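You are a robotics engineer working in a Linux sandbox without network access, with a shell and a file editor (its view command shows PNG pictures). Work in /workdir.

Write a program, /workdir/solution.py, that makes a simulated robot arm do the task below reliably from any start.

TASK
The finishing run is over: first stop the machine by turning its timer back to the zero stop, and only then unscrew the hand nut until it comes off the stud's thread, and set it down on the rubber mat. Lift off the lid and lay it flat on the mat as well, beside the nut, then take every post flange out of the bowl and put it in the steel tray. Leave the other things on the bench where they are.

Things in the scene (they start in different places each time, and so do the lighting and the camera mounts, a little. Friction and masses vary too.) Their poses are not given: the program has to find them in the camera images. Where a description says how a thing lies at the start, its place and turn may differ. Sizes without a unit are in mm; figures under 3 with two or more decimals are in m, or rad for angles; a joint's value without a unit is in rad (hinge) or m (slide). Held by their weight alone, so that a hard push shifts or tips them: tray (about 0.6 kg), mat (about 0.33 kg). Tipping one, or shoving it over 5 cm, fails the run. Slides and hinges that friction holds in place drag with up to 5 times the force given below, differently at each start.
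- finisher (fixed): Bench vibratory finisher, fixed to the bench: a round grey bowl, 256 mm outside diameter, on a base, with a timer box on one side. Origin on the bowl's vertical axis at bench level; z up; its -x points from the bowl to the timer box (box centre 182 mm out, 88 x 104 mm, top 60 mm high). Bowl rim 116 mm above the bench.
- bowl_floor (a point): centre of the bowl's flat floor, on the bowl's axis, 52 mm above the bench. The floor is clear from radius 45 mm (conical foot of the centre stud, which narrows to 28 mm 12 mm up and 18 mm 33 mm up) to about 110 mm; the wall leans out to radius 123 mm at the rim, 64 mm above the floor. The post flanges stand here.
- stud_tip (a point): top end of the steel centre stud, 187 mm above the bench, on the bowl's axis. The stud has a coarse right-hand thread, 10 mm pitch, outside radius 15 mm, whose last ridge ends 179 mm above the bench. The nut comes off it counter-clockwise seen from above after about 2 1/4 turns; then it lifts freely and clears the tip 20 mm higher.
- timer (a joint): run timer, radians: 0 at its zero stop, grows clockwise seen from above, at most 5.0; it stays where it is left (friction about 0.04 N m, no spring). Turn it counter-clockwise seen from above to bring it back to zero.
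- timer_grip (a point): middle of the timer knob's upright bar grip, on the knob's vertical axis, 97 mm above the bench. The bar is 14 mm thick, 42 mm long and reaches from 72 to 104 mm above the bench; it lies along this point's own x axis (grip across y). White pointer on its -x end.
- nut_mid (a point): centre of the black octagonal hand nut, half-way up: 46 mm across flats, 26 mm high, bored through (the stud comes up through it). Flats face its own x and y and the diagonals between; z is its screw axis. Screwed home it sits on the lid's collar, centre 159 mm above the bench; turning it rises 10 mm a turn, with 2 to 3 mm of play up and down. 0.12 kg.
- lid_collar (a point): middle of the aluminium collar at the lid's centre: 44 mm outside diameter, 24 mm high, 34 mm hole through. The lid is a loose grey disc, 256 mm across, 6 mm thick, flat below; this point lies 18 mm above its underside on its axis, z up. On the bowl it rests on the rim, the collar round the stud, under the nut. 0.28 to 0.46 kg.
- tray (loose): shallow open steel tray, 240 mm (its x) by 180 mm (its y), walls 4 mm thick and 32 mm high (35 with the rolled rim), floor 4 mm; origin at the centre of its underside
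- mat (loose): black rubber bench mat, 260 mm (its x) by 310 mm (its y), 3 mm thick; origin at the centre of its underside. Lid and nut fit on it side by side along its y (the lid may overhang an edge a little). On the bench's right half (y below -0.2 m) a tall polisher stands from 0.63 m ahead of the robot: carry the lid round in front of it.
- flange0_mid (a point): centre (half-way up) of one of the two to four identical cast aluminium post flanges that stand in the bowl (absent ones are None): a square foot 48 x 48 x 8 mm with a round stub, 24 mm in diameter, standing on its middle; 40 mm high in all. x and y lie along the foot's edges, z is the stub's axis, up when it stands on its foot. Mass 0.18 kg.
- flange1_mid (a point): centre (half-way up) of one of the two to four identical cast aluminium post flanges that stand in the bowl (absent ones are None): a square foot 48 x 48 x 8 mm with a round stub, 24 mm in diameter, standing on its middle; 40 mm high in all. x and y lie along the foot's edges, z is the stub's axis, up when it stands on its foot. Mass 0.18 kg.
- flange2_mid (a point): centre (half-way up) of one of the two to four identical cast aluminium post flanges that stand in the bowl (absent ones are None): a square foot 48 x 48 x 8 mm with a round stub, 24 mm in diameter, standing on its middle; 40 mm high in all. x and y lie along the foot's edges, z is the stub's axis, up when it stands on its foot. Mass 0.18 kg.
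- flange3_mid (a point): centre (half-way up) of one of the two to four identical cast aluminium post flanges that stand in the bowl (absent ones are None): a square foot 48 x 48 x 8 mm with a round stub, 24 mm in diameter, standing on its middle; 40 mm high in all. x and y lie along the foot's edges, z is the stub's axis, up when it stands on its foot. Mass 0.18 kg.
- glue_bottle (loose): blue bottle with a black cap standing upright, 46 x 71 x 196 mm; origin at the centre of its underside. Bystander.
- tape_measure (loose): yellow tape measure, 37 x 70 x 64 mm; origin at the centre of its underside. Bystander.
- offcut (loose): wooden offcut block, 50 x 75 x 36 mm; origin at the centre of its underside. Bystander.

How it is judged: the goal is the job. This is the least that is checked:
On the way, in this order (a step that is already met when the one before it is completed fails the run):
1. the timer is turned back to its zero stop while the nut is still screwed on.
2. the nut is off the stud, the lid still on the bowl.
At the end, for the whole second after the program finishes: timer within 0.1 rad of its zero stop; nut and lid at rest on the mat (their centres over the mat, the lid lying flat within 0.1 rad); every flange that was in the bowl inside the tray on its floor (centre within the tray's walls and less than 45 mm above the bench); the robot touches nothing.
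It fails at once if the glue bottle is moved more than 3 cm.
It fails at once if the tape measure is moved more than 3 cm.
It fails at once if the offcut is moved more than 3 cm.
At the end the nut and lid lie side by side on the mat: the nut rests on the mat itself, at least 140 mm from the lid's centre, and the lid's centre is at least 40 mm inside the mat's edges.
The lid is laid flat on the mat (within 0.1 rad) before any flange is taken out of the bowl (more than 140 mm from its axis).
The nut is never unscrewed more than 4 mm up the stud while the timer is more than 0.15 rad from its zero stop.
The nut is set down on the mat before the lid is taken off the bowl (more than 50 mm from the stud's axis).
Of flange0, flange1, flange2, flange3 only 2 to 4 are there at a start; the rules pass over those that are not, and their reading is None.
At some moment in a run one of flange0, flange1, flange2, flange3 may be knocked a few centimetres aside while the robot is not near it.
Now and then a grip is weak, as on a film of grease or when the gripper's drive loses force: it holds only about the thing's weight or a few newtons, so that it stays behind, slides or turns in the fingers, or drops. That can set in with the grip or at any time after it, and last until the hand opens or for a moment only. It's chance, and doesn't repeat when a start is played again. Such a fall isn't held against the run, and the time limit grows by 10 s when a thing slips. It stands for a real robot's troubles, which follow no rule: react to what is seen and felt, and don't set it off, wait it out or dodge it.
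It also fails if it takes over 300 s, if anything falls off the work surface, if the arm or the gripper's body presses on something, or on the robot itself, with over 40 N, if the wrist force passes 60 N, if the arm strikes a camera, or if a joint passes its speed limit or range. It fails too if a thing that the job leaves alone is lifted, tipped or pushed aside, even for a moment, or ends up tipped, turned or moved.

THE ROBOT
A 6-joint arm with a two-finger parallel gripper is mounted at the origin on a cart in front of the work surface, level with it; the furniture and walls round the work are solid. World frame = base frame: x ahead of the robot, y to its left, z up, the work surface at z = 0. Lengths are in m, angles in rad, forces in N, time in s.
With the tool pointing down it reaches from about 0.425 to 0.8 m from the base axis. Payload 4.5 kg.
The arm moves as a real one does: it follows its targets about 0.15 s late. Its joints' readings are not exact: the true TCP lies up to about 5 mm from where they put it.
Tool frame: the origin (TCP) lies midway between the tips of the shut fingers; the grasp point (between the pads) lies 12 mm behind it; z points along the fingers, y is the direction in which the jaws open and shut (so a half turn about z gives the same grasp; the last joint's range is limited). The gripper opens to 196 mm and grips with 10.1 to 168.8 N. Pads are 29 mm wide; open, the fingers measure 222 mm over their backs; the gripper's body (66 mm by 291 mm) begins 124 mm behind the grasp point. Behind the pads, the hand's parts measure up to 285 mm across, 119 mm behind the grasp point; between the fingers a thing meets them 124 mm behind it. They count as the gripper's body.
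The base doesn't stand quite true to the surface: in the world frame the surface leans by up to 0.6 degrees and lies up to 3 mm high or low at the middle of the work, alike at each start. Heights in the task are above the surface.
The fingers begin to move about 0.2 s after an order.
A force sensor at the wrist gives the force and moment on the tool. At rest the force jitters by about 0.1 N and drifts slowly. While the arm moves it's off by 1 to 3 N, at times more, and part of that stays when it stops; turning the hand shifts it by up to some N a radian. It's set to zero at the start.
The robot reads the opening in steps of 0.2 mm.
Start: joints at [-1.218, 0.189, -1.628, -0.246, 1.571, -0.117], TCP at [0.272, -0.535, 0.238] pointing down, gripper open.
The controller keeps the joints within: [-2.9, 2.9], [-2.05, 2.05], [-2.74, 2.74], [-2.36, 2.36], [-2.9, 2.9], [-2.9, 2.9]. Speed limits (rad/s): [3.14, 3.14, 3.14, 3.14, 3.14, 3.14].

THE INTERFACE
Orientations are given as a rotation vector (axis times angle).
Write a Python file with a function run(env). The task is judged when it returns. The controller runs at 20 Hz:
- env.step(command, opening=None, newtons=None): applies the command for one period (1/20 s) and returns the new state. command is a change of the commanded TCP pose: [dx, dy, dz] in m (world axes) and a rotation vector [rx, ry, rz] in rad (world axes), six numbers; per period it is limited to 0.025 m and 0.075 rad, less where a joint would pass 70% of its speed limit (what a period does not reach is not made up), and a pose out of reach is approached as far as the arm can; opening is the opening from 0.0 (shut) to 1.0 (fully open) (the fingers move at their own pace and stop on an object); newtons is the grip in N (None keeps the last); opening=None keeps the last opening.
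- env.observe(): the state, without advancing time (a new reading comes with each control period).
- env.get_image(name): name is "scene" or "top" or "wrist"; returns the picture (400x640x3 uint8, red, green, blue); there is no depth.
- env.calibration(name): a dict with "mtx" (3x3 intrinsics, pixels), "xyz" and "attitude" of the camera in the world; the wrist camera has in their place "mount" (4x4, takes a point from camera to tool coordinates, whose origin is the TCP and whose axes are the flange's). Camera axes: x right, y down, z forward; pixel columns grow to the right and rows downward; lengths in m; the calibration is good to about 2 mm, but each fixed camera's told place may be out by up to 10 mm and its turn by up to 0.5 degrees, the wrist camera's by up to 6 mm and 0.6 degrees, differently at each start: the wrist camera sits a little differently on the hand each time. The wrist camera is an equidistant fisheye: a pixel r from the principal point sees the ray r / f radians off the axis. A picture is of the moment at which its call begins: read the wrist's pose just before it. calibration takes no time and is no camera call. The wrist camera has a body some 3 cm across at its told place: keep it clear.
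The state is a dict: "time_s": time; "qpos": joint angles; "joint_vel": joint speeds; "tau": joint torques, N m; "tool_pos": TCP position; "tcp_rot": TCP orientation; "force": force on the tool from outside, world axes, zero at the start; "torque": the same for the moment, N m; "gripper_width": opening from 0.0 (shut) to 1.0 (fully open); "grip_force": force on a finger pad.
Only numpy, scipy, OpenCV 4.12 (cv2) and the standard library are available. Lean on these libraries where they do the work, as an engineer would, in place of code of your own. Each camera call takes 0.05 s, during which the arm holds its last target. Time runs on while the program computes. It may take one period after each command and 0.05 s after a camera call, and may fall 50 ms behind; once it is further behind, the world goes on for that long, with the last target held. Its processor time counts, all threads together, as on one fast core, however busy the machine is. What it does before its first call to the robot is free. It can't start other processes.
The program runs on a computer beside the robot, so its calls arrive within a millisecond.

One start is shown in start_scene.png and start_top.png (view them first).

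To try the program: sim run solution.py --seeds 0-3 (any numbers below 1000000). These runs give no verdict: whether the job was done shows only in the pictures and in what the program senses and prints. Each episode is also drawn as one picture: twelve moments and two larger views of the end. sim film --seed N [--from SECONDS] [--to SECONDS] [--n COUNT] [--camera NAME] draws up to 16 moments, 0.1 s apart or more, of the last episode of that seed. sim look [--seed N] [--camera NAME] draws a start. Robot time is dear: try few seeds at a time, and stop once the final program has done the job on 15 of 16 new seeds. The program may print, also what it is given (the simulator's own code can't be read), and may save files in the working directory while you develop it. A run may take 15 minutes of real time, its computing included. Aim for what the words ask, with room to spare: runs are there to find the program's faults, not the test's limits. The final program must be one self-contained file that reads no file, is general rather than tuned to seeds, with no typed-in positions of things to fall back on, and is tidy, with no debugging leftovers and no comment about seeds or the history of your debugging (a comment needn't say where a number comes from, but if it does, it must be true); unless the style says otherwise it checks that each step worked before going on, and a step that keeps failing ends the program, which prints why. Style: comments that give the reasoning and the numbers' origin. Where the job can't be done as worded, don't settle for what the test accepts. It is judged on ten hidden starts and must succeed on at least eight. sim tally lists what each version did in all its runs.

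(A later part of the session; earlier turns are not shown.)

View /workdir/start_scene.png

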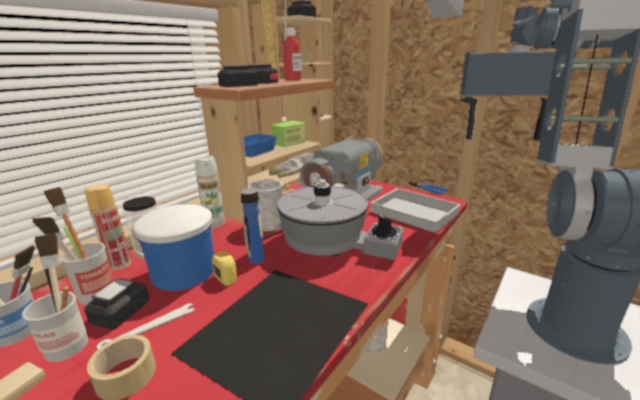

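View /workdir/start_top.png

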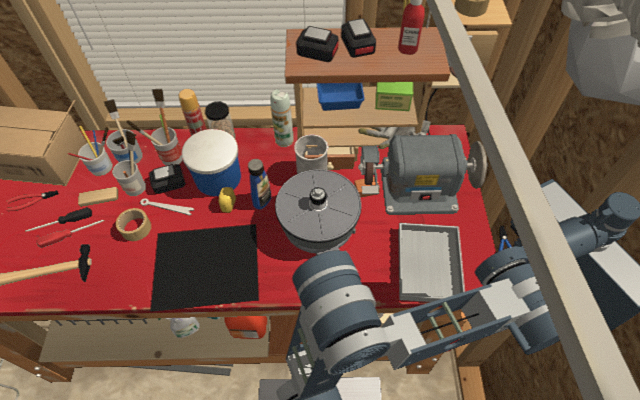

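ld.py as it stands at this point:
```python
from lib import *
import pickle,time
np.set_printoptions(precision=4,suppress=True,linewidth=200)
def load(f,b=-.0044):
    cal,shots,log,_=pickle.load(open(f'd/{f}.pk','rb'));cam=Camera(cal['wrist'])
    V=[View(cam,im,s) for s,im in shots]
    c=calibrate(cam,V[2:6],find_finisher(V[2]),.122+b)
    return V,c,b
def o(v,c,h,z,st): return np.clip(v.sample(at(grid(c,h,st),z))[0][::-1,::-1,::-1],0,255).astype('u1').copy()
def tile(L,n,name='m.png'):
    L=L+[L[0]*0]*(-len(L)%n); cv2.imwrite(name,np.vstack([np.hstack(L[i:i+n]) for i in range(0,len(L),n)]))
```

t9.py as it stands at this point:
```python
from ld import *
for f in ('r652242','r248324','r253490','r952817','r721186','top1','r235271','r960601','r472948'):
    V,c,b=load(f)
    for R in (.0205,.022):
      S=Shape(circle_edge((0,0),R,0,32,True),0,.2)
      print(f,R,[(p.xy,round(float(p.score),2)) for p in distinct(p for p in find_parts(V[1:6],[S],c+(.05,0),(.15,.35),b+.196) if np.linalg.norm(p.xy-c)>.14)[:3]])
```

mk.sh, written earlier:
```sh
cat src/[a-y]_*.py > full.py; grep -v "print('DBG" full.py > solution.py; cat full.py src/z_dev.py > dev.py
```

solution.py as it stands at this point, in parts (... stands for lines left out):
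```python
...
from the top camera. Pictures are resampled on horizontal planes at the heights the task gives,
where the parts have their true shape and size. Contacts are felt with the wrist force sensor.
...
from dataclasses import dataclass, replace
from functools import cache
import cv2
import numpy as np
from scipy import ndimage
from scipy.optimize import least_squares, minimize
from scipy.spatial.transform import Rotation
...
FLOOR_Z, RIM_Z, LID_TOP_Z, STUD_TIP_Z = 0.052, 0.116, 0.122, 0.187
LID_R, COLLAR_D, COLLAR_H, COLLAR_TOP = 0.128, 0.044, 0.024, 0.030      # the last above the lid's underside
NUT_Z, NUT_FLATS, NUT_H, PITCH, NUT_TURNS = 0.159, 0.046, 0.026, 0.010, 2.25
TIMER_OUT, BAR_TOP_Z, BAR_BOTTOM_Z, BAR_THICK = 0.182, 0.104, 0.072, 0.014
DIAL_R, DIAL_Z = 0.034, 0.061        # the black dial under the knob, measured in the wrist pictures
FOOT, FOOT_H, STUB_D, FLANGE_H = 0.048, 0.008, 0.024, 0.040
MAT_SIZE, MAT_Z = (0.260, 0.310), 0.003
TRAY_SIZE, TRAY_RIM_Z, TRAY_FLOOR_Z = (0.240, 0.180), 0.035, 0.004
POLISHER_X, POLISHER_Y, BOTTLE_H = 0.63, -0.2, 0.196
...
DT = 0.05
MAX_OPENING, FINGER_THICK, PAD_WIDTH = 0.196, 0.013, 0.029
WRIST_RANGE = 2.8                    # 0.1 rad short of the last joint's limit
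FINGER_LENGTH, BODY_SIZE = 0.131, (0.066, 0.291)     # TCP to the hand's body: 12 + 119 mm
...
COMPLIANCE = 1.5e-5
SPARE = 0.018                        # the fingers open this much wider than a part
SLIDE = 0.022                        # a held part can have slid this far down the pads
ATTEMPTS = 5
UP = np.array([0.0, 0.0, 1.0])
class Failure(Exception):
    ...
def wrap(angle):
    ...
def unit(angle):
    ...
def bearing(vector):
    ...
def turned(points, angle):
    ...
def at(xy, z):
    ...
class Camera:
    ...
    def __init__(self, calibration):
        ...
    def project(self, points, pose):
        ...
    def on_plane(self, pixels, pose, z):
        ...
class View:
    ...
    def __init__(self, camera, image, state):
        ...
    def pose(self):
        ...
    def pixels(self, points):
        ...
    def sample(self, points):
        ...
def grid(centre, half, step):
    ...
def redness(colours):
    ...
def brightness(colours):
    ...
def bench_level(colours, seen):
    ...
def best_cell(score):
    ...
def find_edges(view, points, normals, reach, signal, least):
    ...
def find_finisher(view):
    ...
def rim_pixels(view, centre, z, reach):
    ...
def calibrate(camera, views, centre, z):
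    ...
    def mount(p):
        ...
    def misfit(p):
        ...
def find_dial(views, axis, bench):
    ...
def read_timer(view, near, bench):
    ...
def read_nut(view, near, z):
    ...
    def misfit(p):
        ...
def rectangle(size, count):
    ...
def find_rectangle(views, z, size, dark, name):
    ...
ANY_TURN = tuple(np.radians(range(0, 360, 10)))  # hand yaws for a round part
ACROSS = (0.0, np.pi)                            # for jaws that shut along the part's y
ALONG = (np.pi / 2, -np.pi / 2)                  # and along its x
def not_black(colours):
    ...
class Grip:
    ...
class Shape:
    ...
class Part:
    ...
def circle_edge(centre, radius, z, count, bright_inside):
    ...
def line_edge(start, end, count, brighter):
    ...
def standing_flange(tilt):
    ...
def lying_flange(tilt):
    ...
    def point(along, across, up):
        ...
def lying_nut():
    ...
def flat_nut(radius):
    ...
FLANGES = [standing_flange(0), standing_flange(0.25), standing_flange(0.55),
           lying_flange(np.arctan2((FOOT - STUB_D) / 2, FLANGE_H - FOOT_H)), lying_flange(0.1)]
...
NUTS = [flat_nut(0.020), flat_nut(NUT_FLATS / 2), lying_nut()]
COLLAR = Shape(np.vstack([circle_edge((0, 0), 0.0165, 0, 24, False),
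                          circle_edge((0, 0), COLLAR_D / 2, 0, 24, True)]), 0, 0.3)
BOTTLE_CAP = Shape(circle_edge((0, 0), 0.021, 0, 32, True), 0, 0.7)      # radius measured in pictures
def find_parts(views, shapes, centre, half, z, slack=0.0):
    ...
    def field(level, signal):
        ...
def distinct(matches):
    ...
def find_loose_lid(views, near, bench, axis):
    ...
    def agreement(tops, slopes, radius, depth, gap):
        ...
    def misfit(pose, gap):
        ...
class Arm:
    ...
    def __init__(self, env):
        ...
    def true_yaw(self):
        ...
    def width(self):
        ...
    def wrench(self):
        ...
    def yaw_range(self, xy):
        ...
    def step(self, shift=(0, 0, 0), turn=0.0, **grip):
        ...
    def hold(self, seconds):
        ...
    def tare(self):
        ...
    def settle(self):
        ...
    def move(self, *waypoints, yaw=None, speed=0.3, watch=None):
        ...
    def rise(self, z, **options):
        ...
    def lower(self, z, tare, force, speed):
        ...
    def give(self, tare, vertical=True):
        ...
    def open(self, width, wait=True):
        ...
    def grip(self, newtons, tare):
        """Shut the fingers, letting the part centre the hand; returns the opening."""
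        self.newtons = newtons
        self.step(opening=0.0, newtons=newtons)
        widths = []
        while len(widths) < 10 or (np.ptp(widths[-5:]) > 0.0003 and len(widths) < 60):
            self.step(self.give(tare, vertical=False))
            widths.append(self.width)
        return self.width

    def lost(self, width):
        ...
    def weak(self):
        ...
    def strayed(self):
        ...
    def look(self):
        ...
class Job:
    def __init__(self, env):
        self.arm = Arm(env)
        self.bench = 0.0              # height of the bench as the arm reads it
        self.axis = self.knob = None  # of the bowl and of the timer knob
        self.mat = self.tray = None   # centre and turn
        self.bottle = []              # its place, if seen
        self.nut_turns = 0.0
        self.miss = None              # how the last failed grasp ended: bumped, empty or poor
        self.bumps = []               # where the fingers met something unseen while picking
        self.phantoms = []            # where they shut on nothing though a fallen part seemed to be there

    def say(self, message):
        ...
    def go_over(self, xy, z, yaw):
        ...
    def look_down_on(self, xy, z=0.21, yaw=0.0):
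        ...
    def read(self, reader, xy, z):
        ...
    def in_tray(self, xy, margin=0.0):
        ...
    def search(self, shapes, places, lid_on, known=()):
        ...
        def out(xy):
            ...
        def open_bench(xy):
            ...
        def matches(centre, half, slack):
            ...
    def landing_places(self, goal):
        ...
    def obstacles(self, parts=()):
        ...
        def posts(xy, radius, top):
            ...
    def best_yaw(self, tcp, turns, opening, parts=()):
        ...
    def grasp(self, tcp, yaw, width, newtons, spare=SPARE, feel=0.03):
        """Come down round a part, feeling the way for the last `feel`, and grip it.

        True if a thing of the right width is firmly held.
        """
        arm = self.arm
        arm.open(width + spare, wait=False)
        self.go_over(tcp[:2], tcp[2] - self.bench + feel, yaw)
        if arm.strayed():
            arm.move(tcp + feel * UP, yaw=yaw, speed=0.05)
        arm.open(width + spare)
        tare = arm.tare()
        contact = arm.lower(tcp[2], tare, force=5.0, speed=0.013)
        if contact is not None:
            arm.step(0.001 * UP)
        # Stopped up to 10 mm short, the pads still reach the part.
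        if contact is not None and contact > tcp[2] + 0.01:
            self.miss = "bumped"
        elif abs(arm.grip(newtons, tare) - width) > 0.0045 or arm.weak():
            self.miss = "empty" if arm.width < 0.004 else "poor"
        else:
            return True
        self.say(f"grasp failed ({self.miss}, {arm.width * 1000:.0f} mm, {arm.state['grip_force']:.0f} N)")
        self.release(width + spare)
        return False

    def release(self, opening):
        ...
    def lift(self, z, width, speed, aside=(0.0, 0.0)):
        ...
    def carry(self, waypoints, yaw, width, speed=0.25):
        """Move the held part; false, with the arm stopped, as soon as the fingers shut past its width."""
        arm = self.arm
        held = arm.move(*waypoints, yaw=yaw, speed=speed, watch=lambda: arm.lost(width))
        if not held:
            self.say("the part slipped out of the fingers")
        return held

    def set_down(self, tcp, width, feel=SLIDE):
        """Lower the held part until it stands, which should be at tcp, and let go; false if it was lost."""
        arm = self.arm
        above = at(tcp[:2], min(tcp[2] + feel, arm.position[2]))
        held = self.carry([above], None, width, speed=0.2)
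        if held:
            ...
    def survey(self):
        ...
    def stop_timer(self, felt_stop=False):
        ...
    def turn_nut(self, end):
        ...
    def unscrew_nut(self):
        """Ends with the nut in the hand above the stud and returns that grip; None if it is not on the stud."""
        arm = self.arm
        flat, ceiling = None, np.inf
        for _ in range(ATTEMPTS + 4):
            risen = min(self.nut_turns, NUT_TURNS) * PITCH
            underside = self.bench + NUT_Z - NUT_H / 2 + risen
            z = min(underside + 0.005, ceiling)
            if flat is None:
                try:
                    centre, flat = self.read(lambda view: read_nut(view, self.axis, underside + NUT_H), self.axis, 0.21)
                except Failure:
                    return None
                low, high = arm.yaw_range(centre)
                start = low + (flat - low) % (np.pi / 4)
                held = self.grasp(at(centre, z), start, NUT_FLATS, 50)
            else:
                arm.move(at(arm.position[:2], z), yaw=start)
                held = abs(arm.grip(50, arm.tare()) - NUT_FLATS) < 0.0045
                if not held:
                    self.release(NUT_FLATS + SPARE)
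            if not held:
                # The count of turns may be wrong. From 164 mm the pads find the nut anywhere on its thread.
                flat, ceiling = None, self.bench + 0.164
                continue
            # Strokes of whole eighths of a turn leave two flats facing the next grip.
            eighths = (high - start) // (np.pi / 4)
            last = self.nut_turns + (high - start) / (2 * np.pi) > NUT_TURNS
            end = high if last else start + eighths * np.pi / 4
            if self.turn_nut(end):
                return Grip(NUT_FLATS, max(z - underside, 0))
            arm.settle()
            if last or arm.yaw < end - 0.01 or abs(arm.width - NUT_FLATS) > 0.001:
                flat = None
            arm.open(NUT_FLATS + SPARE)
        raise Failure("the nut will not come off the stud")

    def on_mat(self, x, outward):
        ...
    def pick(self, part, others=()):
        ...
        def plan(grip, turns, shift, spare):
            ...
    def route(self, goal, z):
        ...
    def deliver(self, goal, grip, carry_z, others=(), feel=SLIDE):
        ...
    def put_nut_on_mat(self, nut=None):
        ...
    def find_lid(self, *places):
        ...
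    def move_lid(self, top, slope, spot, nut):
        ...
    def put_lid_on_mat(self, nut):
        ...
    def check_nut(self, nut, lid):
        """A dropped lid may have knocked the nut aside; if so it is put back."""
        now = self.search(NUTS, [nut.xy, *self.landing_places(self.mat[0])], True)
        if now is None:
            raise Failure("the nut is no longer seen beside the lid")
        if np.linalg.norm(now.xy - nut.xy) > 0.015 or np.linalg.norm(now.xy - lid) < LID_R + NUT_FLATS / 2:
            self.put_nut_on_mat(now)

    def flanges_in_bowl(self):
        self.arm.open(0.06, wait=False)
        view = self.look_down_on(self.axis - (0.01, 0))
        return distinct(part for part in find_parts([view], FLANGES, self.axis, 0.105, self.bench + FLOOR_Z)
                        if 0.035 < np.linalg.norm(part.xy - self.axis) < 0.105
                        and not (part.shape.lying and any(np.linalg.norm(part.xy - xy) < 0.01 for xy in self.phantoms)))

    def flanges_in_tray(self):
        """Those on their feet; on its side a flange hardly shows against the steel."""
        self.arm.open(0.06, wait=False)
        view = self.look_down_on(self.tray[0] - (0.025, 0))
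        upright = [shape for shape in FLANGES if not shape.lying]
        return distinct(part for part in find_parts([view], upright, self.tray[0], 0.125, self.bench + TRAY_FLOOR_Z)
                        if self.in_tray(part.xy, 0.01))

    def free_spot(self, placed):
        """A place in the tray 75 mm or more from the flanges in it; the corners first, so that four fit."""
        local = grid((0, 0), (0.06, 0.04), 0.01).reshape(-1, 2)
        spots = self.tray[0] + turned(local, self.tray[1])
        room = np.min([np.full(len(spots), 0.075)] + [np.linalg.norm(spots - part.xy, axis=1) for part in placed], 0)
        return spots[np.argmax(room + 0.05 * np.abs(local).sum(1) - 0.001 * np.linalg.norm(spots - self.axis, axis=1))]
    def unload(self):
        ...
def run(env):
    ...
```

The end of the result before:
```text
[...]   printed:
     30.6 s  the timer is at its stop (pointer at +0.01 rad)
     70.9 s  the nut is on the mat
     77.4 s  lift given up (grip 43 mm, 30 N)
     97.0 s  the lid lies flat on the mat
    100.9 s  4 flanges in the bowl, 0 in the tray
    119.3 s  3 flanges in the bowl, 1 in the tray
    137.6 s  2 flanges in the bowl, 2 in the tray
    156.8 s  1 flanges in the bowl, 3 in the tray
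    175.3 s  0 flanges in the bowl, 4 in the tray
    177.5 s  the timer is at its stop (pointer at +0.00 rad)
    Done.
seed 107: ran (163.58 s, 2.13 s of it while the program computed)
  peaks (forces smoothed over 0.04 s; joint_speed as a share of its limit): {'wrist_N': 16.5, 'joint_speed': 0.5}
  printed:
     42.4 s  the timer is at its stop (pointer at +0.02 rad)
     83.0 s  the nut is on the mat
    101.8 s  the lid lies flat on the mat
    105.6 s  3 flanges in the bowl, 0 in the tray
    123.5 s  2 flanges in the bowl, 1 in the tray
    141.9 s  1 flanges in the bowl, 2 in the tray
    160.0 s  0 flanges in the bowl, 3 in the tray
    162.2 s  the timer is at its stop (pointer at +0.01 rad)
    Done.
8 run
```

```bash
cd /workdir; sim film --seed 103 --from 62 --to 90 --n 16 --camera wrist; sim run dev.py --seeds 103 | grep -v 'lid fits' | cut -c1-200; ls -t pics | head -3
```

```text
picture: /workdir/pics/part_1_103.png
seed 103: ran (176.26 s, 2.71 s of it while the program computed)
  peaks (forces smoothed over 0.04 s; joint_speed as a share of its limit): {'wrist_N': 17.34, 'joint_speed': 0.53}
  printed:
    REC r397532
    DBG -0.004456543155460901 [0.5983 0.0237] [ 0.0811 -0.0162 -0.2468]
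    DBG dial 0.9169159622879716 0.20183534975405093
    DBG mat 1.6454628 62 [ 0.4611 -0.3293 -0.0973]
    DBG tray 1.8248711 80 [ 0.4824  0.3154 -0.0061]
    DBG timer 19.3833 [ 0.4376 -0.061 ] 3.0310087910988512 False
    DBG timer 32.5833 [ 0.4376 -0.0609] -0.010192932001483523 True
     32.6 s  the timer is at its stop (pointer at -0.01 rad)
    DBG nut 96 0.5123051
    DBG stroke 44.5333 0.750000000000001 0.045723358778625954 [ 1.0298  2.791  -0.1946  0.6092 -0.505   0.0143]
    DBG stroke 53.6333 1.5 0.04553284478371501 [-1.9219  1.1168  2.3246  0.1645  0.2998  0.0149]
    DBG nut off 64.4333 2.371139991570622 0.04553284478371501 0.0050000000000000044
    DBG search 73.1333 [ 0.4125 -0.209 ] [(array([ 0.4125, -0.2075]), -0.003, 0, 0.98)]
     73.1 s  the nut is on the mat
    DBG lid 91.9 (array([ 0.4587, -0.3735,  0.0316]), array([ 0.0072, -0.0023])) [ 0.4567 -0.3741]
     91.9 s  the lid lies flat on the mat
    DBG search 93.8917 [ 0.4125 -0.2075] [(array([ 0.4125, -0.2075]), -0.003, 0, 0.98)]
    DBG bowl 95.8167 [(0, 0.94), (0, 0.93), (0, 0.93), (0, 0.86), (4, 0.67)] tray [] 4
     95.8 s  5 flanges in the bowl, 0 in the tray
    DBG pick 95.8167 [ 0.5848 -0.0618] 0.047543456844539096 0.93576133 -1.0035643198967392 -0.0022577658955999693 [-0.002   0.0031] 0.024
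    DBG bowl 116.85 [(0, 0.92), (0, 0.92), (0, 0.86)] tray [(0, 0.78)] 4
    116.8 s  3 flanges in the bowl, 1 in the tray
    DBG pick 116.85 [0.6208 0.0957] 0.047543456844539096 0.92078686 1.1344640137963138 0.005 [0. 0.] 0.024
    DBG bowl 135.8 [(0, 0.93), (0, 0.86)] tray [(0, 0.88), (0, 0.8)] 4
    135.8 s  2 flanges in the bowl, 2 in the tray
    DBG pick 135.8 [0.6733 0.0012] 0.047543456844539096 0.92528224 -0.2617993877991487 0.005 [0. 0.] 0.024
    DBG bowl 154.15 [(0, 0.86), (4, 0.67)] tray [(0, 0.88), (0, 0.79), (0, 0.72)] 4
    154.2 s  2 flanges in the bowl, 3 in the tray
    DBG pick 154.15 [0.5203 0.0477] 0.047543456844539096 0.85748065 -0.34906585039886595 0.005 [0. 0.] 0.024
    DBG bowl 172.5917 [] tray [(0, 0.87), (0, 0.8), (0, 0.76), (0, 0.72)] 4
    172.6 s  0 flanges in the bowl, 4 in the tray
    DBG timer 174.8083 [ 0.4376 -0.0609] -0.013245331294811535 True
    174.8 s  the timer is at its stop (pointer at -0.01 rad)
    Done.
seed 103 drawn, picture: /workdir/pics/film_40_103.png
1 run
film_40_103.png
part_1_103.png
film_39_107.png
```

View /workdir/pics/part_1_103.png

```bash
cd /workdir; cat src/[abc]_*.py > lib.py; cat > t9.py <<'E'
from ld import *
V,c,b=load('r397532');L=[]
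for v in V:
    if np.linalg.norm(v.pose[:2,3]-c+(.01,0))<.003 and len(L)<6:
        im=o(v,c,.125,b+.07,.0006)
        for p in distinct(find_parts([v],FLANGES,c,.105,b+.052,.05)):
            print(len(L),FLANGES.index(p.shape),p.xy-c,round(float(p.score),2))
            if p.shape.lying: cv2.circle(im,tuple(int(x) for x in 208-(p.xy-c)[::-1]/.0006),5,(0,0,255),2)
        L.append(im)
tile(L,3)
E
python3 t9.py
```

View /workdir/m.png

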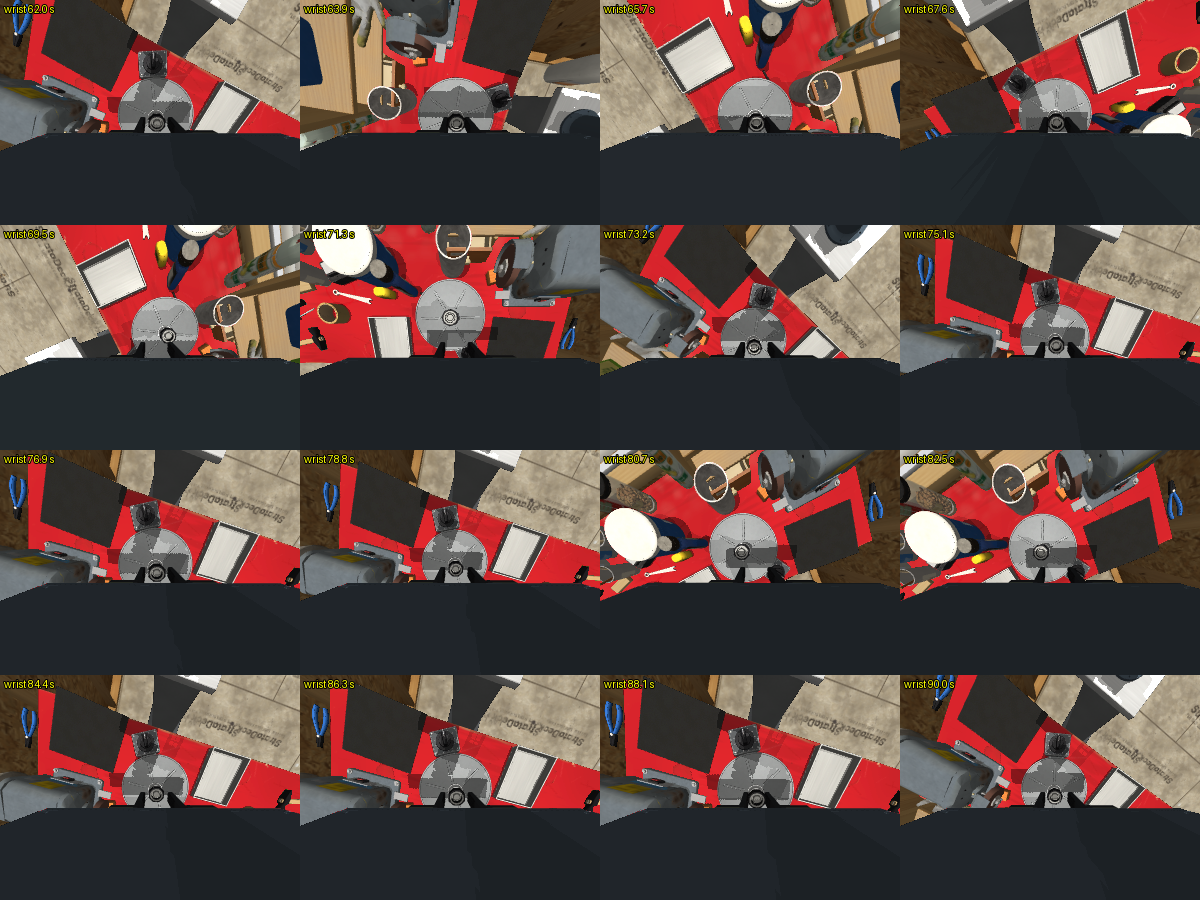

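```text
0 0 [-0.0135 -0.0855] 0.94
0 0 [ 0.075  -0.0225] 0.93
0 0 [0.0225 0.072 ] 0.93
0 0 [-0.078  0.024] 0.8
0 4 [-0.051 -0.06 ] 0.67
1 0 [0.0225 0.072 ] 0.92
1 0 [ 0.075  -0.0225] 0.92
1 0 [-0.078  0.024] 0.8
1 4 [-0.051 -0.057] 0.65
2 0 [ 0.075  -0.0225] 0.92
2 0 [-0.078  0.024] 0.8
2 4 [-0.051 -0.057] 0.63
3 0 [-0.078  0.024] 0.79
3 4 [-0.051  -0.0585] 0.67
4 4 [-0.051  -0.0585] 0.65
```

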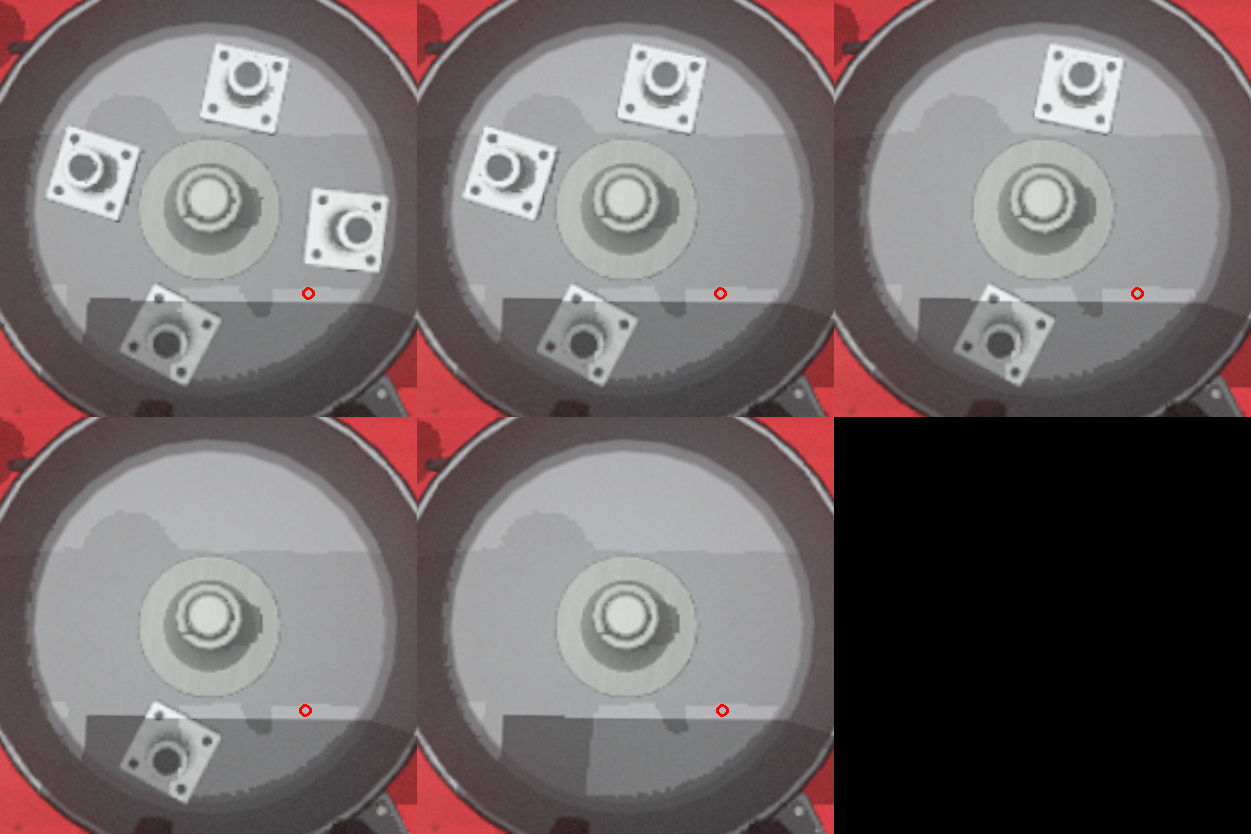

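```bash
cd /workdir; python3 - <<'E'
def sub(s,a,b):
    assert a in s,a
    return s.replace(a,b)
s=open('src/d_arm.py').read()
s=sub(s,'''        widths = []
        while len(widths) < 10 or (np.ptp(widths[-5:]) > 0.0003 and len(widths) < 60):
            self.step(self.give(tare, vertical=False))
            widths.append(self.width)
''','''        widths = []
        for _ in range(60):
            self.step(self.give(tare, vertical=False))
            widths.append(self.width)
            if len(widths) >= 10 and np.ptp(widths[-5:]) < 0.0003 and np.hypot(*(self.wrench - tare)[:2]) < 8:
                break
''')
open('src/d_arm.py','w').write(s)
s=open('src/e_job.py').read()
s=sub(s,'''        elif abs(arm.grip(newtons, tare) - width) > 0.0045 or arm.weak():
            self.miss = "empty" if arm.width < 0.004 else "poor"
''','''        elif abs(arm.grip(newtons, tare) - width) > 0.0045:
            self.miss = "empty" if arm.width < 0.004 else "wrong width"
        elif arm.weak():
            self.miss = "weak"
''')
s=sub(s,"bumped, empty or poor","bumped, empty, wrong width or weak")
s=sub(s,'''                if not held:
                    self.release(NUT_FLATS + SPARE)
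            if not held:
                # The count of turns may be wrong. From 164 mm the pads find the nut anywhere on its thread.
                flat, ceiling = None, self.bench + 0.164
                continue
''','''                if not held:
                    self.miss = "wrong width"
                    self.release(NUT_FLATS + SPARE)
            if not held:
                if self.miss != "weak":
                    # The count of turns may be wrong. From 164 mm the pads find the nut anywhere on its thread.
                    ceiling = self.bench + 0.164
                flat = None
                continue
''')
a=s.index('    def flanges_in_bowl');b=s.index('    def flanges_in_tray')
s=s[:a]+'''    def flanges_in_bowl(self):
        def matches(view, centre, half):
            return distinct(part for part in find_parts([view], FLANGES, centre, half, self.bench + FLOOR_Z)
                            if 0.035 < np.linalg.norm(part.xy - self.axis) < 0.105
                            and not (part.shape.lying and any(np.linalg.norm(part.xy - xy) < 0.01
                                                              for xy in self.phantoms)))

        self.arm.open(0.06, wait=False)
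        flanges = []
        for part in matches(self.look_down_on(self.axis - (0.01, 0)), self.axis, 0.105):
            # Light between the hand's shadows can pass for a toppled flange, but moves with the hand.
            doubtful = part.shape is not FLANGES[0] and part.score < 0.85
            flanges += matches(self.look_down_on(part.xy), part.xy, 0.012) if doubtful else [part]
        return distinct(flanges)

'''+s[b:]
open('src/e_job.py','w').write(s)
E
. ./f.sh; sh mk.sh; awk 'length>120' solution.py; mkinj 1 "{'fl':(2,.078,.125)}"; sim run dev2.py --seeds 5,8,103 | grep -v 'stroke\|DBG dial\|DBG mat\|DBG tray\|DBG nut\|lid fits\|DBG bowl\|DBG lid' | cut -c1-170
```

```text
seed 5: ran (164.69 s, 6.44 s of it while the program computed)
  peaks (forces smoothed over 0.04 s; joint_speed as a share of its limit): {'wrist_N': 19.71, 'joint_speed': 0.53}
  printed:
    REC r652242
    PLAN {'fl': [np.float64(0.11223514568273635), np.float64(0.0835449306719357)]}
    DBG -0.004552375407061021 [0.6219 0.0203] [ 0.0747 -0.0144 -0.2485]
    DBG search 57.0333 [ 0.4069 -0.2046] [(array([ 0.4069, -0.2046]), -0.003, 0, 0.98), (array([ 0.3604, -0.2856]), -0.003, 2, 0.64)]
     57.0 s  the nut is on the mat
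     75.8 s  the lid lies flat on the mat
    DBG search 77.7583 [ 0.4069 -0.2046] [(array([ 0.4069, -0.2046]), -0.003, 0, 0.98), (array([ 0.4519, -0.3546]), -0.003, 2, 0.68), (array([ 0.5239, -0.0576]), 0.117, 2
     79.7 s  2 flanges in the bowl, 0 in the tray
    DBG pick 79.7 [ 0.6669 -0.0517] 0.047447624592938976 0.93808645 -1.0471975511965974 0.005 [0. 0.] 0.024
    INJECT fl 88.1833 [0.59   0.1378 0.1584]
     88.7 s  the part slipped out of the fingers
    DBG lost 88.7333 [0.5277 0.2546 0.1584]
     93.5 s  1 flanges in the bowl, 0 in the tray
    DBG search 95.3667 [0.5277 0.2546] [(array([0.5817, 0.1691]), -0.003, 0, 0.88)]
    DBG search 98.075 [0.5817 0.1691] [(array([0.5832, 0.1706]), -0.003, 0, 0.89)]
    DBG pick 98.075 [0.5832 0.1706] -0.003052375407061021 0.89096135 -0.7853981633974492 0.003970815379924156 [-0.0026  0.0026] 0.024
    INJECT fl 108.5833 [0.5768 0.1875 0.1597]
    109.1 s  the part slipped out of the fingers
    DBG lost 109.1333 [0.5572 0.2174 0.1584]
    113.8 s  1 flanges in the bowl, 0 in the tray
    DBG search 115.5167 [0.5572 0.2174] [(array([0.5707, 0.1499]), -0.003, 0, 0.84)]
    DBG search 118.15 [0.5707 0.1499] [(array([0.5707, 0.1514]), -0.003, 0, 0.71)]
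    DBG pick 118.15 [0.5707 0.1514] -0.003052375407061021 0.7098343 -0.9162978572970242 0.002064112078423387 [-0.0067  0.0087] 0.024
    144.3 s  1 flanges in the bowl, 1 in the tray
    DBG pick 144.2583 [ 0.5529 -0.0202] 0.047447624592938976 0.92650723 0.5235987755982987 0.005 [0. 0.] 0.024
    163.1 s  0 flanges in the bowl, 2 in the tray
    Done.
seed 8: ran (170.82 s, 6.33 s of it while the program computed)
  peaks (forces smoothed over 0.04 s; joint_speed as a share of its limit): {'wrist_N': 16.94, 'joint_speed': 0.5}
  printed:
    REC r248324
    PLAN {'fl': [np.float64(0.11387307715929765), np.float64(0.11741921751779835)]}
    DBG -0.00450713131071348 [0.6199 0.0169] [ 0.0797 -0.0118 -0.2452]
    DBG search 56.8583 [ 0.4075 -0.2207] [(array([ 0.409 , -0.2192]), -0.003, 0, 0.98), (array([ 0.355 , -0.2042]), -0.003, 2, 0.76)]
     56.9 s  the nut is on the mat
     75.6 s  the lid lies flat on the mat
    DBG search 77.775 [ 0.409  -0.2192] [(array([ 0.409 , -0.2192]), -0.003, 0, 0.98), (array([ 0.3565, -0.2042]), -0.003, 2, 0.67)]
     79.8 s  3 flanges in the bowl, 0 in the tray
    DBG pick 79.775 [ 0.5704 -0.0431] 0.04749286868928652 0.97419924 0.698131700797731 0.005 [0. 0.] 0.024
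    INJECT fl 87.825 [0.5638 0.1287 0.1585]
     88.4 s  the part slipped out of the fingers
    DBG lost 88.375 [0.5622 0.2621 0.1585]
     92.9 s  2 flanges in the bowl, 0 in the tray
    DBG search 94.7667 [0.5622 0.2621] [(array([0.6117, 0.2006]), -0.003, 0, 0.97), (array([0.5442, 0.1241]), 0.111, 4, 0.63)]
    DBG pick 94.7667 [0.6117 0.2006] -0.0030071313107134802 0.97235274 0.08726646259971682 0.005 [0. 0.] 0.024
    INJECT fl 105.0083 [0.6117 0.2006 0.1598]
    105.6 s  the part slipped out of the fingers
    DBG lost 105.5583 [0.5795 0.2654 0.1585]
    110.1 s  2 flanges in the bowl, 0 in the tray
    DBG search 112.0083 [0.5795 0.2654] [(array([0.5825, 0.2024]), -0.003, 0, 0.95)]
    DBG pick 112.0083 [0.5825 0.2024] -0.0030071313107134802 0.94709927 -0.6108652381980146 0.005 [0. 0.] 0.024
    132.3 s  2 flanges in the bowl, 1 in the tray
    DBG pick 132.2917 [0.5569 0.0649] 0.04749286868928652 0.9336275 -0.698131700797731 0.005 [0. 0.] 0.024
    150.4 s  1 flanges in the bowl, 2 in the tray
    DBG pick 150.3833 [0.6949 0.0184] 0.04749286868928652 0.8875366 -0.0436332312998573 0.005 [0. 0.] 0.024
    169.2 s  0 flanges in the bowl, 3 in the tray
    Done.
seed 103: ran (186.26 s, 4.71 s of it while the program computed)
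  peaks (forces smoothed over 0.04 s; joint_speed as a share of its limit): {'wrist_N': 17.34, 'joint_speed': 0.58}
  printed:
    REC r397532
    PLAN {'fl': [np.float64(0.08235265366632198), np.float64(0.11793029814893013)]}
    DBG -0.004456543155460901 [0.5983 0.0237] [ 0.0811 -0.0162 -0.2468]
    DBG search 57.1917 [ 0.4125 -0.209 ] [(array([ 0.4125, -0.2075]), -0.003, 0, 0.98)]
     57.2 s  the nut is on the mat
     75.9 s  the lid lies flat on the mat
    DBG search 77.95 [ 0.4125 -0.2075] [(array([ 0.4125, -0.2075]), -0.003, 0, 0.98)]
     79.9 s  4 flanges in the bowl, 0 in the tray
    DBG pick 79.875 [ 0.5848 -0.0618] 0.047543456844539096 0.93641764 1.4398966328953215 0.005 [0. 0.] 0.024
    INJECT fl 87.5583 [ 0.5848 -0.0618  0.1603]
     88.1 s  the part slipped out of the fingers
    DBG lost 88.1083 [0.5271 0.0011 0.1585]
     93.0 s  4 flanges in the bowl, 0 in the tray
    DBG pick 93.0167 [0.6208 0.0957] 0.047543456844539096 0.92937875 1.1344640137963138 0.005 [0. 0.] 0.024
    INJECT fl 101.1917 [0.5638 0.1401 0.1585]
    101.7 s  the part slipped out of the fingers
    DBG lost 101.7417 [0.5332 0.2082 0.1585]
    106.2 s  3 flanges in the bowl, 0 in the tray
    DBG search 107.9583 [0.5332 0.2082] [(array([0.5047, 0.1977]), -0.003, 3, 0.96)]
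    DBG pick 107.9583 [0.5047 0.1977] -0.0029565431554609014 0.9577306 0.9162978572970228 0.003916666666666666 [-0.0032 -0.0084] 0.01
    127.3 s  3 flanges in the bowl, 1 in the tray
    DBG pick 127.275 [ 0.5458 -0.0408] 0.047543456844539096 0.93307793 0.8290313946973069 0.005 [0. 0.] 0.024
    146.1 s  2 flanges in the bowl, 2 in the tray
    DBG pick 146.1083 [0.6733 0.0012] 0.047543456844539096 0.91741675 -0.2617993877991487 0.005 [0. 0.] 0.024
    165.0 s  1 flanges in the bowl, 3 in the tray
    DBG pick 165.0 [0.5203 0.0477] 0.047543456844539096 0.85995734 -0.34906585039886595 0.005 [0. 0.] 0.024
    184.8 s  0 flanges in the bowl, 4 in the tray
    Done.
seed 5 drawn, picture: /workdir/pics/film_43_5.png
seed 8 drawn, picture: /workdir/pics/film_43_8.png
seed 103 drawn, picture: /workdir/pics/film_43_103.png
3 run
```

```bash
cd /workdir; md5sum solution.py; grep -c 'DBG\|seed' solution.py; sim run solution.py --seeds 200-215 > final.txt; grep -v 'drawn\|printed\|nut is on\|lid lies' final.txt | grep -v ' [1-4] flanges in the bowl, [1-4]' | sed 's/(forces smoothed.*limit)//'
```

```text
d443e97189e1793a3d9b2c48e5830f75  solution.py
0
seed 200: ran (156.82 s, 2.12 s of it while the program computed)
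  peaks : {'wrist_N': 17.04, 'joint_speed': 0.51}
     41.2 s  the timer is at its stop (pointer at +0.03 rad)
    115.1 s  2 flanges in the bowl, 0 in the tray
    153.3 s  0 flanges in the bowl, 2 in the tray
    155.5 s  the timer is at its stop (pointer at +0.03 rad)
    Done.
seed 201: ran (157.62 s, 1.92 s of it while the program computed)
  peaks : {'wrist_N': 20.27, 'joint_speed': 0.55}
     32.2 s  the timer is at its stop (pointer at +0.01 rad)
     58.7 s  the grip on the nut failed
     69.3 s  the grip on the nut failed
    115.6 s  2 flanges in the bowl, 0 in the tray
    154.1 s  0 flanges in the bowl, 2 in the tray
    156.3 s  the timer is at its stop (pointer at +0.01 rad)
    Done.
seed 202: ran (168.62 s, 2.12 s of it while the program computed)
  peaks : {'wrist_N': 12.87, 'joint_speed': 0.61}
     32.7 s  the timer is at its stop (pointer at -0.00 rad)
    108.2 s  3 flanges in the bowl, 0 in the tray
    165.1 s  0 flanges in the bowl, 3 in the tray
    167.3 s  the timer is at its stop (pointer at +0.01 rad)
    Done.
seed 203: ran (149.17 s, 2.07 s of it while the program computed)
  peaks : {'wrist_N': 16.14, 'joint_speed': 0.56}
     30.8 s  the timer is at its stop (pointer at +0.03 rad)
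    106.0 s  2 flanges in the bowl, 0 in the tray
    145.6 s  0 flanges in the bowl, 2 in the tray
    147.8 s  the timer is at its stop (pointer at +0.03 rad)
    Done.
seed 204: ran (153.89 s, 2.19 s of it while the program computed)
  peaks : {'wrist_N': 17.17, 'joint_speed': 0.53}
     30.9 s  the timer is at its stop (pointer at +0.02 rad)
     94.0 s  3 flanges in the bowl, 0 in the tray
    150.3 s  0 flanges in the bowl, 3 in the tray
    152.5 s  the timer is at its stop (pointer at +0.01 rad)
    Done.
seed 205: ran (220.51 s, 2.96 s of it while the program computed)
  peaks : {'wrist_N': 14.46, 'joint_speed': 0.52}
     40.6 s  the timer is at its stop (pointer at +0.00 rad)
     49.2 s  grasp failed (weak, 46 mm, 9 N)
     70.5 s  the grip on the nut failed
    126.5 s  4 flanges in the bowl, 0 in the tray
    151.8 s  lift given up (grip 23 mm, 20 N)
    216.9 s  0 flanges in the bowl, 4 in the tray
    219.2 s  the timer is at its stop (pointer at +0.01 rad)
    Done.
seed 206: ran (217.31 s, 2.56 s of it while the program computed)
  peaks : {'wrist_N': 18.68, 'joint_speed': 0.5}
     41.4 s  the timer is at its stop (pointer at -0.00 rad)
     67.7 s  the grip on the nut failed
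    125.9 s  4 flanges in the bowl, 0 in the tray
    171.4 s  grasp failed (weak, 24 mm, 4 N)
    213.7 s  0 flanges in the bowl, 4 in the tray
    216.0 s  the timer is at its stop (pointer at -0.00 rad)
    Done.
seed 207: ran (154.15 s, 2.35 s of it while the program computed)
  peaks : {'wrist_N': 16.72, 'joint_speed': 0.52}
     30.3 s  the timer is at its stop (pointer at -0.00 rad)
     94.4 s  3 flanges in the bowl, 0 in the tray
    150.7 s  0 flanges in the bowl, 3 in the tray
    152.8 s  the timer is at its stop (pointer at -0.01 rad)
    Done.
seed 208: ran (173.37 s, 2.42 s of it while the program computed)
  peaks : {'wrist_N': 18.31, 'joint_speed': 0.53}
     31.2 s  the timer is at its stop (pointer at +0.02 rad)
     95.5 s  4 flanges in the bowl, 0 in the tray
    169.8 s  0 flanges in the bowl, 4 in the tray
    172.0 s  the timer is at its stop (pointer at +0.02 rad)
    Done.
seed 209: ran (159.73 s, 1.93 s of it while the program computed)
  peaks : {'wrist_N': 19.39, 'joint_speed': 0.46}
     32.5 s  the timer is at its stop (pointer at +0.00 rad)
     42.8 s  the grip on the nut failed
     53.7 s  the grip on the nut failed
    119.3 s  2 flanges in the bowl, 0 in the tray
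    156.2 s  0 flanges in the bowl, 2 in the tray
    158.4 s  the timer is at its stop (pointer at +0.00 rad)
    Done.
seed 210: ran (188.01 s, 2.41 s of it while the program computed)
  peaks : {'wrist_N': 15.83, 'joint_speed': 0.54}
     30.6 s  the timer is at its stop (pointer at -0.01 rad)
     49.6 s  the grip on the nut failed
    107.5 s  4 flanges in the bowl, 0 in the tray
    184.4 s  0 flanges in the bowl, 4 in the tray
    186.7 s  the timer is at its stop (pointer at -0.01 rad)
    Done.
seed 211: ran (157.57 s, 2.23 s of it while the program computed)
  peaks : {'wrist_N': 18.77, 'joint_speed': 0.52}
     31.2 s  the timer is at its stop (pointer at +0.01 rad)
     95.3 s  3 flanges in the bowl, 0 in the tray
    154.0 s  0 flanges in the bowl, 3 in the tray
    156.2 s  the timer is at its stop (pointer at +0.00 rad)
    Done.
seed 212: ran (189.17 s, 2.72 s of it while the program computed)
  peaks : {'wrist_N': 17.35, 'joint_speed': 0.54}
     32.0 s  the timer is at its stop (pointer at -0.00 rad)
     49.4 s  the grip on the nut failed
    107.1 s  4 flanges in the bowl, 0 in the tray
    185.6 s  0 flanges in the bowl, 4 in the tray
    187.8 s  the timer is at its stop (pointer at -0.00 rad)
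    Done.
seed 213: ran (189.43 s, 2.53 s of it while the program computed)
  peaks : {'wrist_N': 16.59, 'joint_speed': 0.52}
     43.1 s  the timer is at its stop (pointer at +0.02 rad)
    107.3 s  4 flanges in the bowl, 0 in the tray
    185.9 s  0 flanges in the bowl, 4 in the tray
    188.1 s  the timer is at its stop (pointer at +0.02 rad)
    Done.
seed 214: ran (137.92 s, 2.17 s of it while the program computed)
  peaks : {'wrist_N': 12.9, 'joint_speed': 0.61}
     32.5 s  the timer is at its stop (pointer at +0.01 rad)
     96.9 s  2 flanges in the bowl, 0 in the tray
    134.3 s  0 flanges in the bowl, 2 in the tray
    136.6 s  the timer is at its stop (pointer at +0.00 rad)
    Done.
seed 215: ran (157.44 s, 1.99 s of it while the program computed)
  peaks : {'wrist_N': 18.61, 'joint_speed': 0.54}
     32.2 s  the timer is at its stop (pointer at +0.01 rad)
     40.6 s  grasp failed (weak, 46 mm, 17 N)
     61.5 s  the grip on the nut failed
    115.3 s  2 flanges in the bowl, 0 in the tray
    153.9 s  0 flanges in the bowl, 2 in the tray
    156.1 s  the timer is at its stop (pointer at +0.02 rad)
    Done.
16 run
```

```bash
cd /workdir; python3 - <<'E'
import cv2,numpy as np,re,glob,pickle
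fs=re.findall(r'seed (\d+) drawn, picture: (\S+)',open('final.txt').read());print(len(fs))
L=[]
for s,f in fs:
    im=cv2.imread(f)[675:];a=np.hstack([im[20:275,:600],im[130:385,660:1160]]);a=cv2.resize(a,None,fx=.85,fy=.85,interpolation=cv2.INTER_AREA)
    cv2.putText(a,s,(5,20),0,.7,(0,255,0),2);L.append(a)
cv2.imwrite('m.png',np.vstack([np.hstack(L[i:i+2]) for i in range(0,len(L),2)]))
for f in glob.glob('d/r*.pk'):
    log=pickle.load(open(f,'rb'))[2];last=0
    for i in range(3,len(log)-4):
        c,o,n,s=log[i]
        if abs(s['gripper_width']*196-45.8)<1 and 0<s['grip_force']<25 and log[i-3][3]['grip_force']>45 and c[5]>0 and s['time_s']>last+2:
            last=s['time_s'];print(f,round(last,1),[round(l[3]['grip_force']) for l in log[i-3:i+5]],np.round(s['force'],1))
E
sim tally | tail -8; md5sum solution.py
```

View /workdir/m.png

```text
16
d/r721186.pk 58.3 [50, 50, 50, 17, 14, 13, 13, 13] [ 1.1 -0.1  0.7]
d/r960601.pk 54.6 [50, 50, 13, 8, 7, 7, 7, 7] [-0.1 -0.4  0.1]
d/r177048.pk 33.7 [50, 27, 25, 25, 25, 25, 25, 25] [-1.8  0.3  0.5]
version 9, dev2.py: 2 runs, on seeds 7-8; peak wrist force 15 N, highest fall 117 mm, largest shift of a thing to be left alone 0 mm
version 10, dev2.py: 3 runs, on seeds 5,8,10; peak wrist force 53 N, highest fall 142 mm, largest shift of a thing to be left alone 2 mm
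version 11, dev2.py: 2 runs, on seeds 5,8; peak wrist force 31 N, highest fall 117 mm, largest shift of a thing to be left alone 0 mm
version 12, dev.py: 4 runs, on seeds 16,20,23,28; peak wrist force 35 N, highest fall 1 mm, largest shift of a thing to be left alone 0 mm
version 13, solution.py: 8 runs, on seeds 100-107; peak wrist force 29 N, highest fall 1 mm, largest shift of a thing to be left alone 0 mm
version 14, dev.py: 1 runs, on seeds 103; peak wrist force 17 N, highest fall 0 mm, largest shift of a thing to be left alone 0 mm
version 15, dev2.py: 3 runs, on seeds 5,8,103; peak wrist force 20 N, highest fall 104 mm, largest shift of a thing to be left alone 0 mm
version 16, solution.py as it stands: 16 runs, on seeds 200-215; peak wrist force 20 N, highest fall 2 mm, largest shift of a thing to be left alone 0 mm
d443e97189e1793a3d9b2c48e5830f75  solution.py
```

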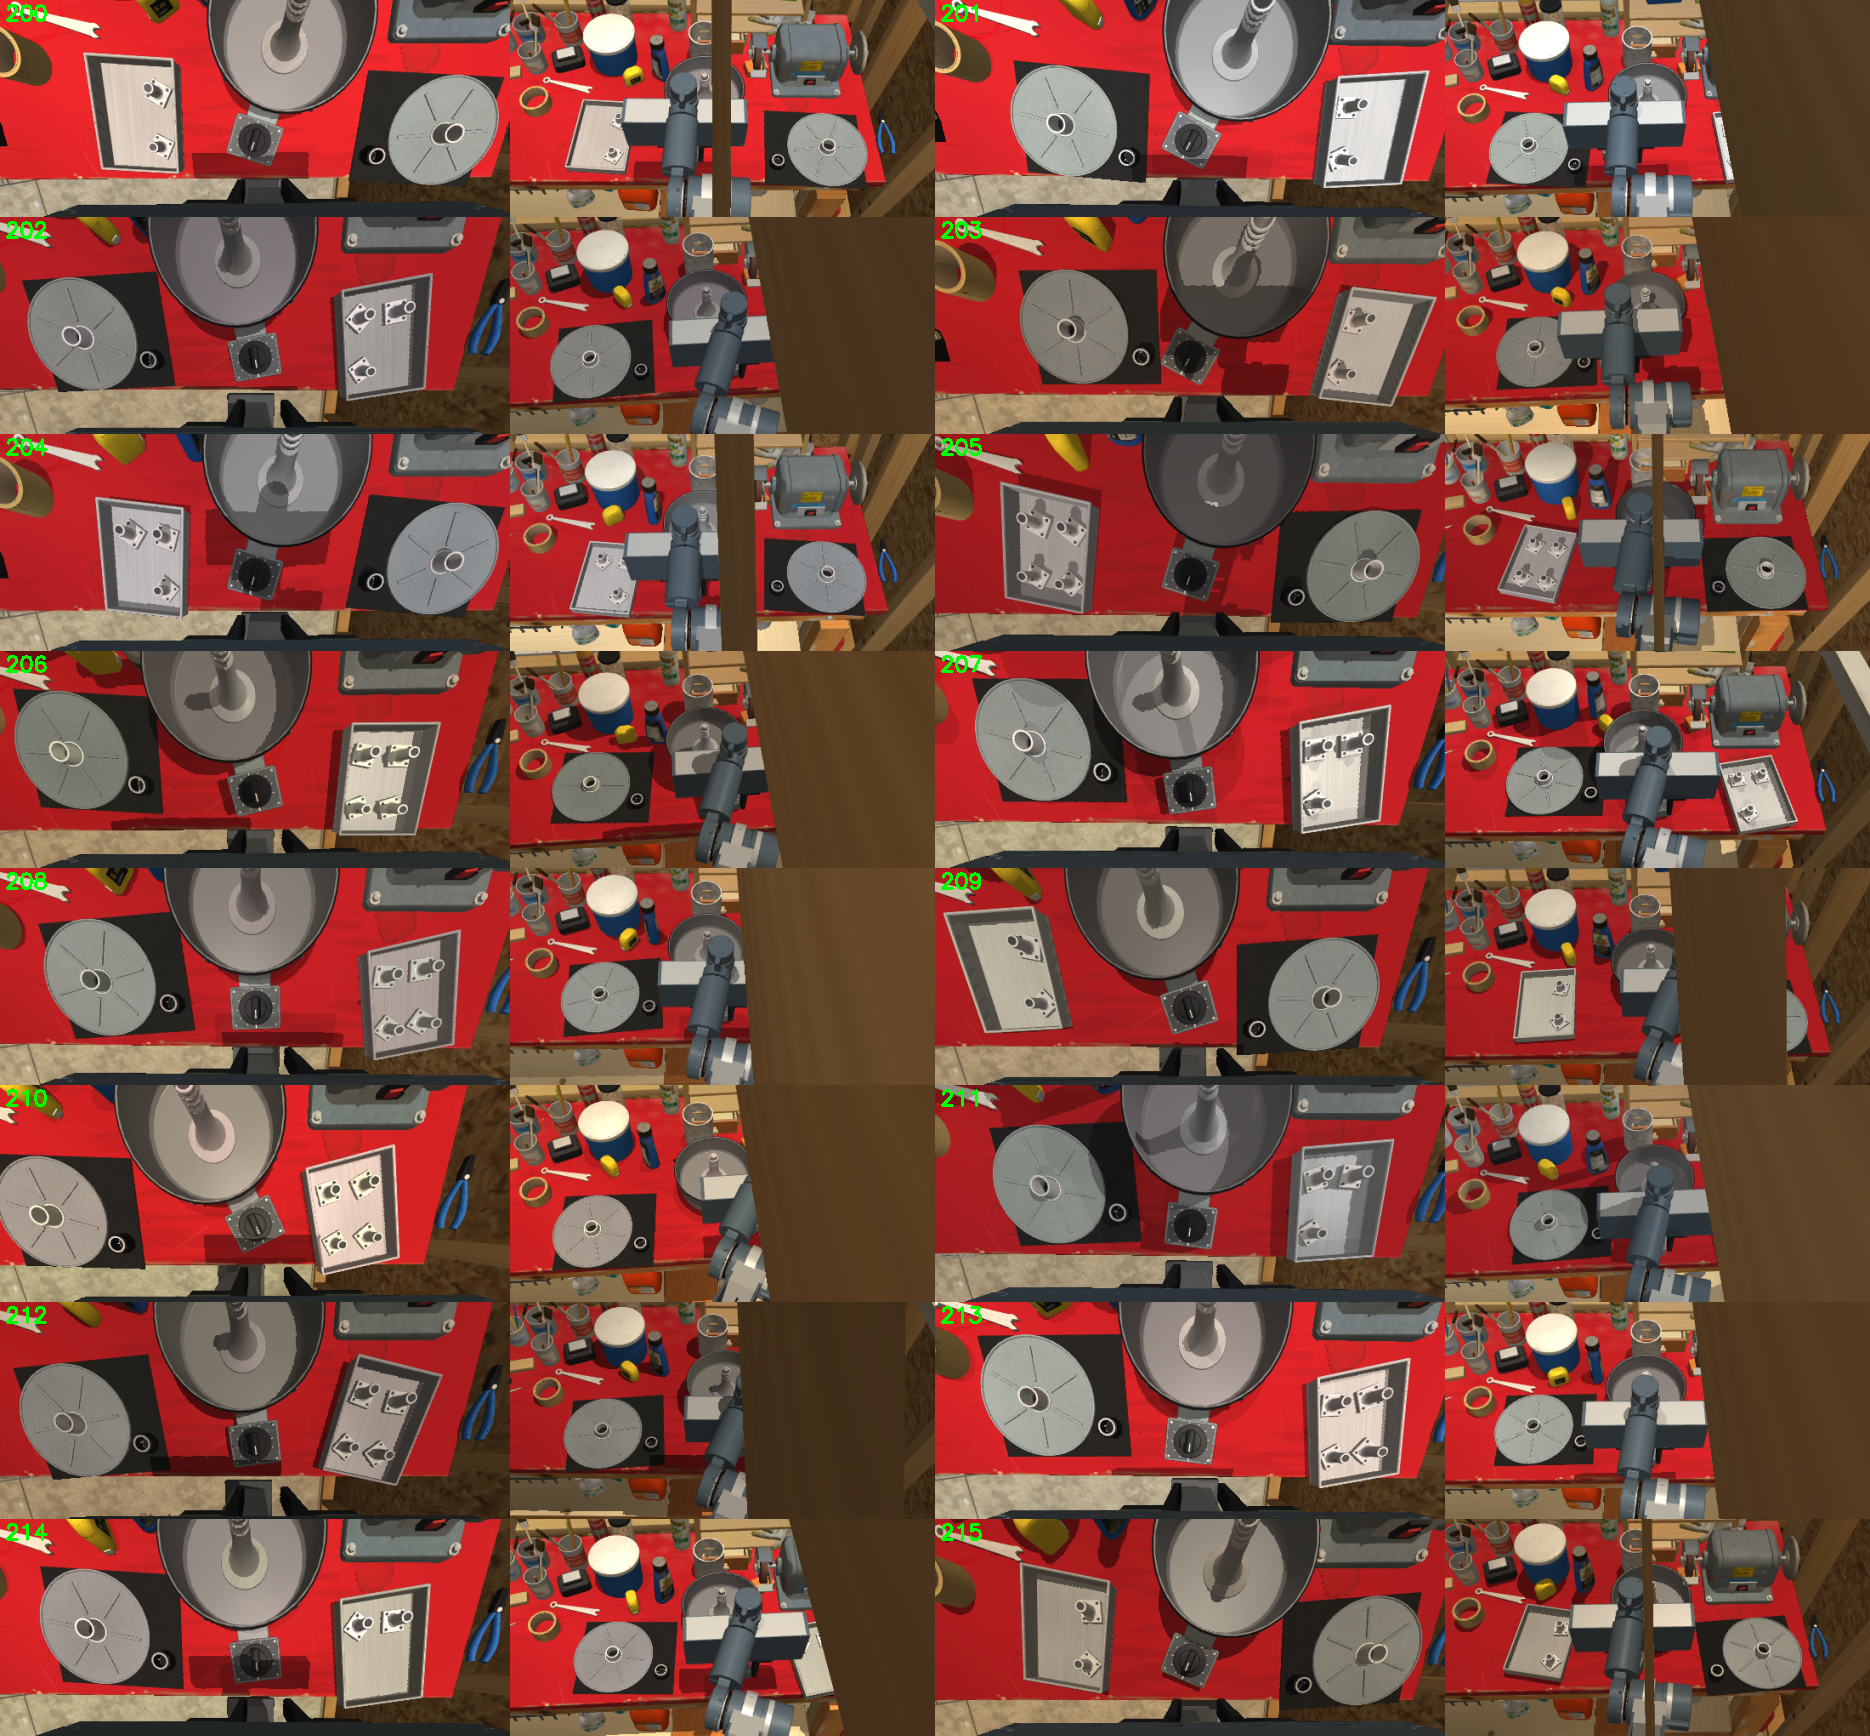

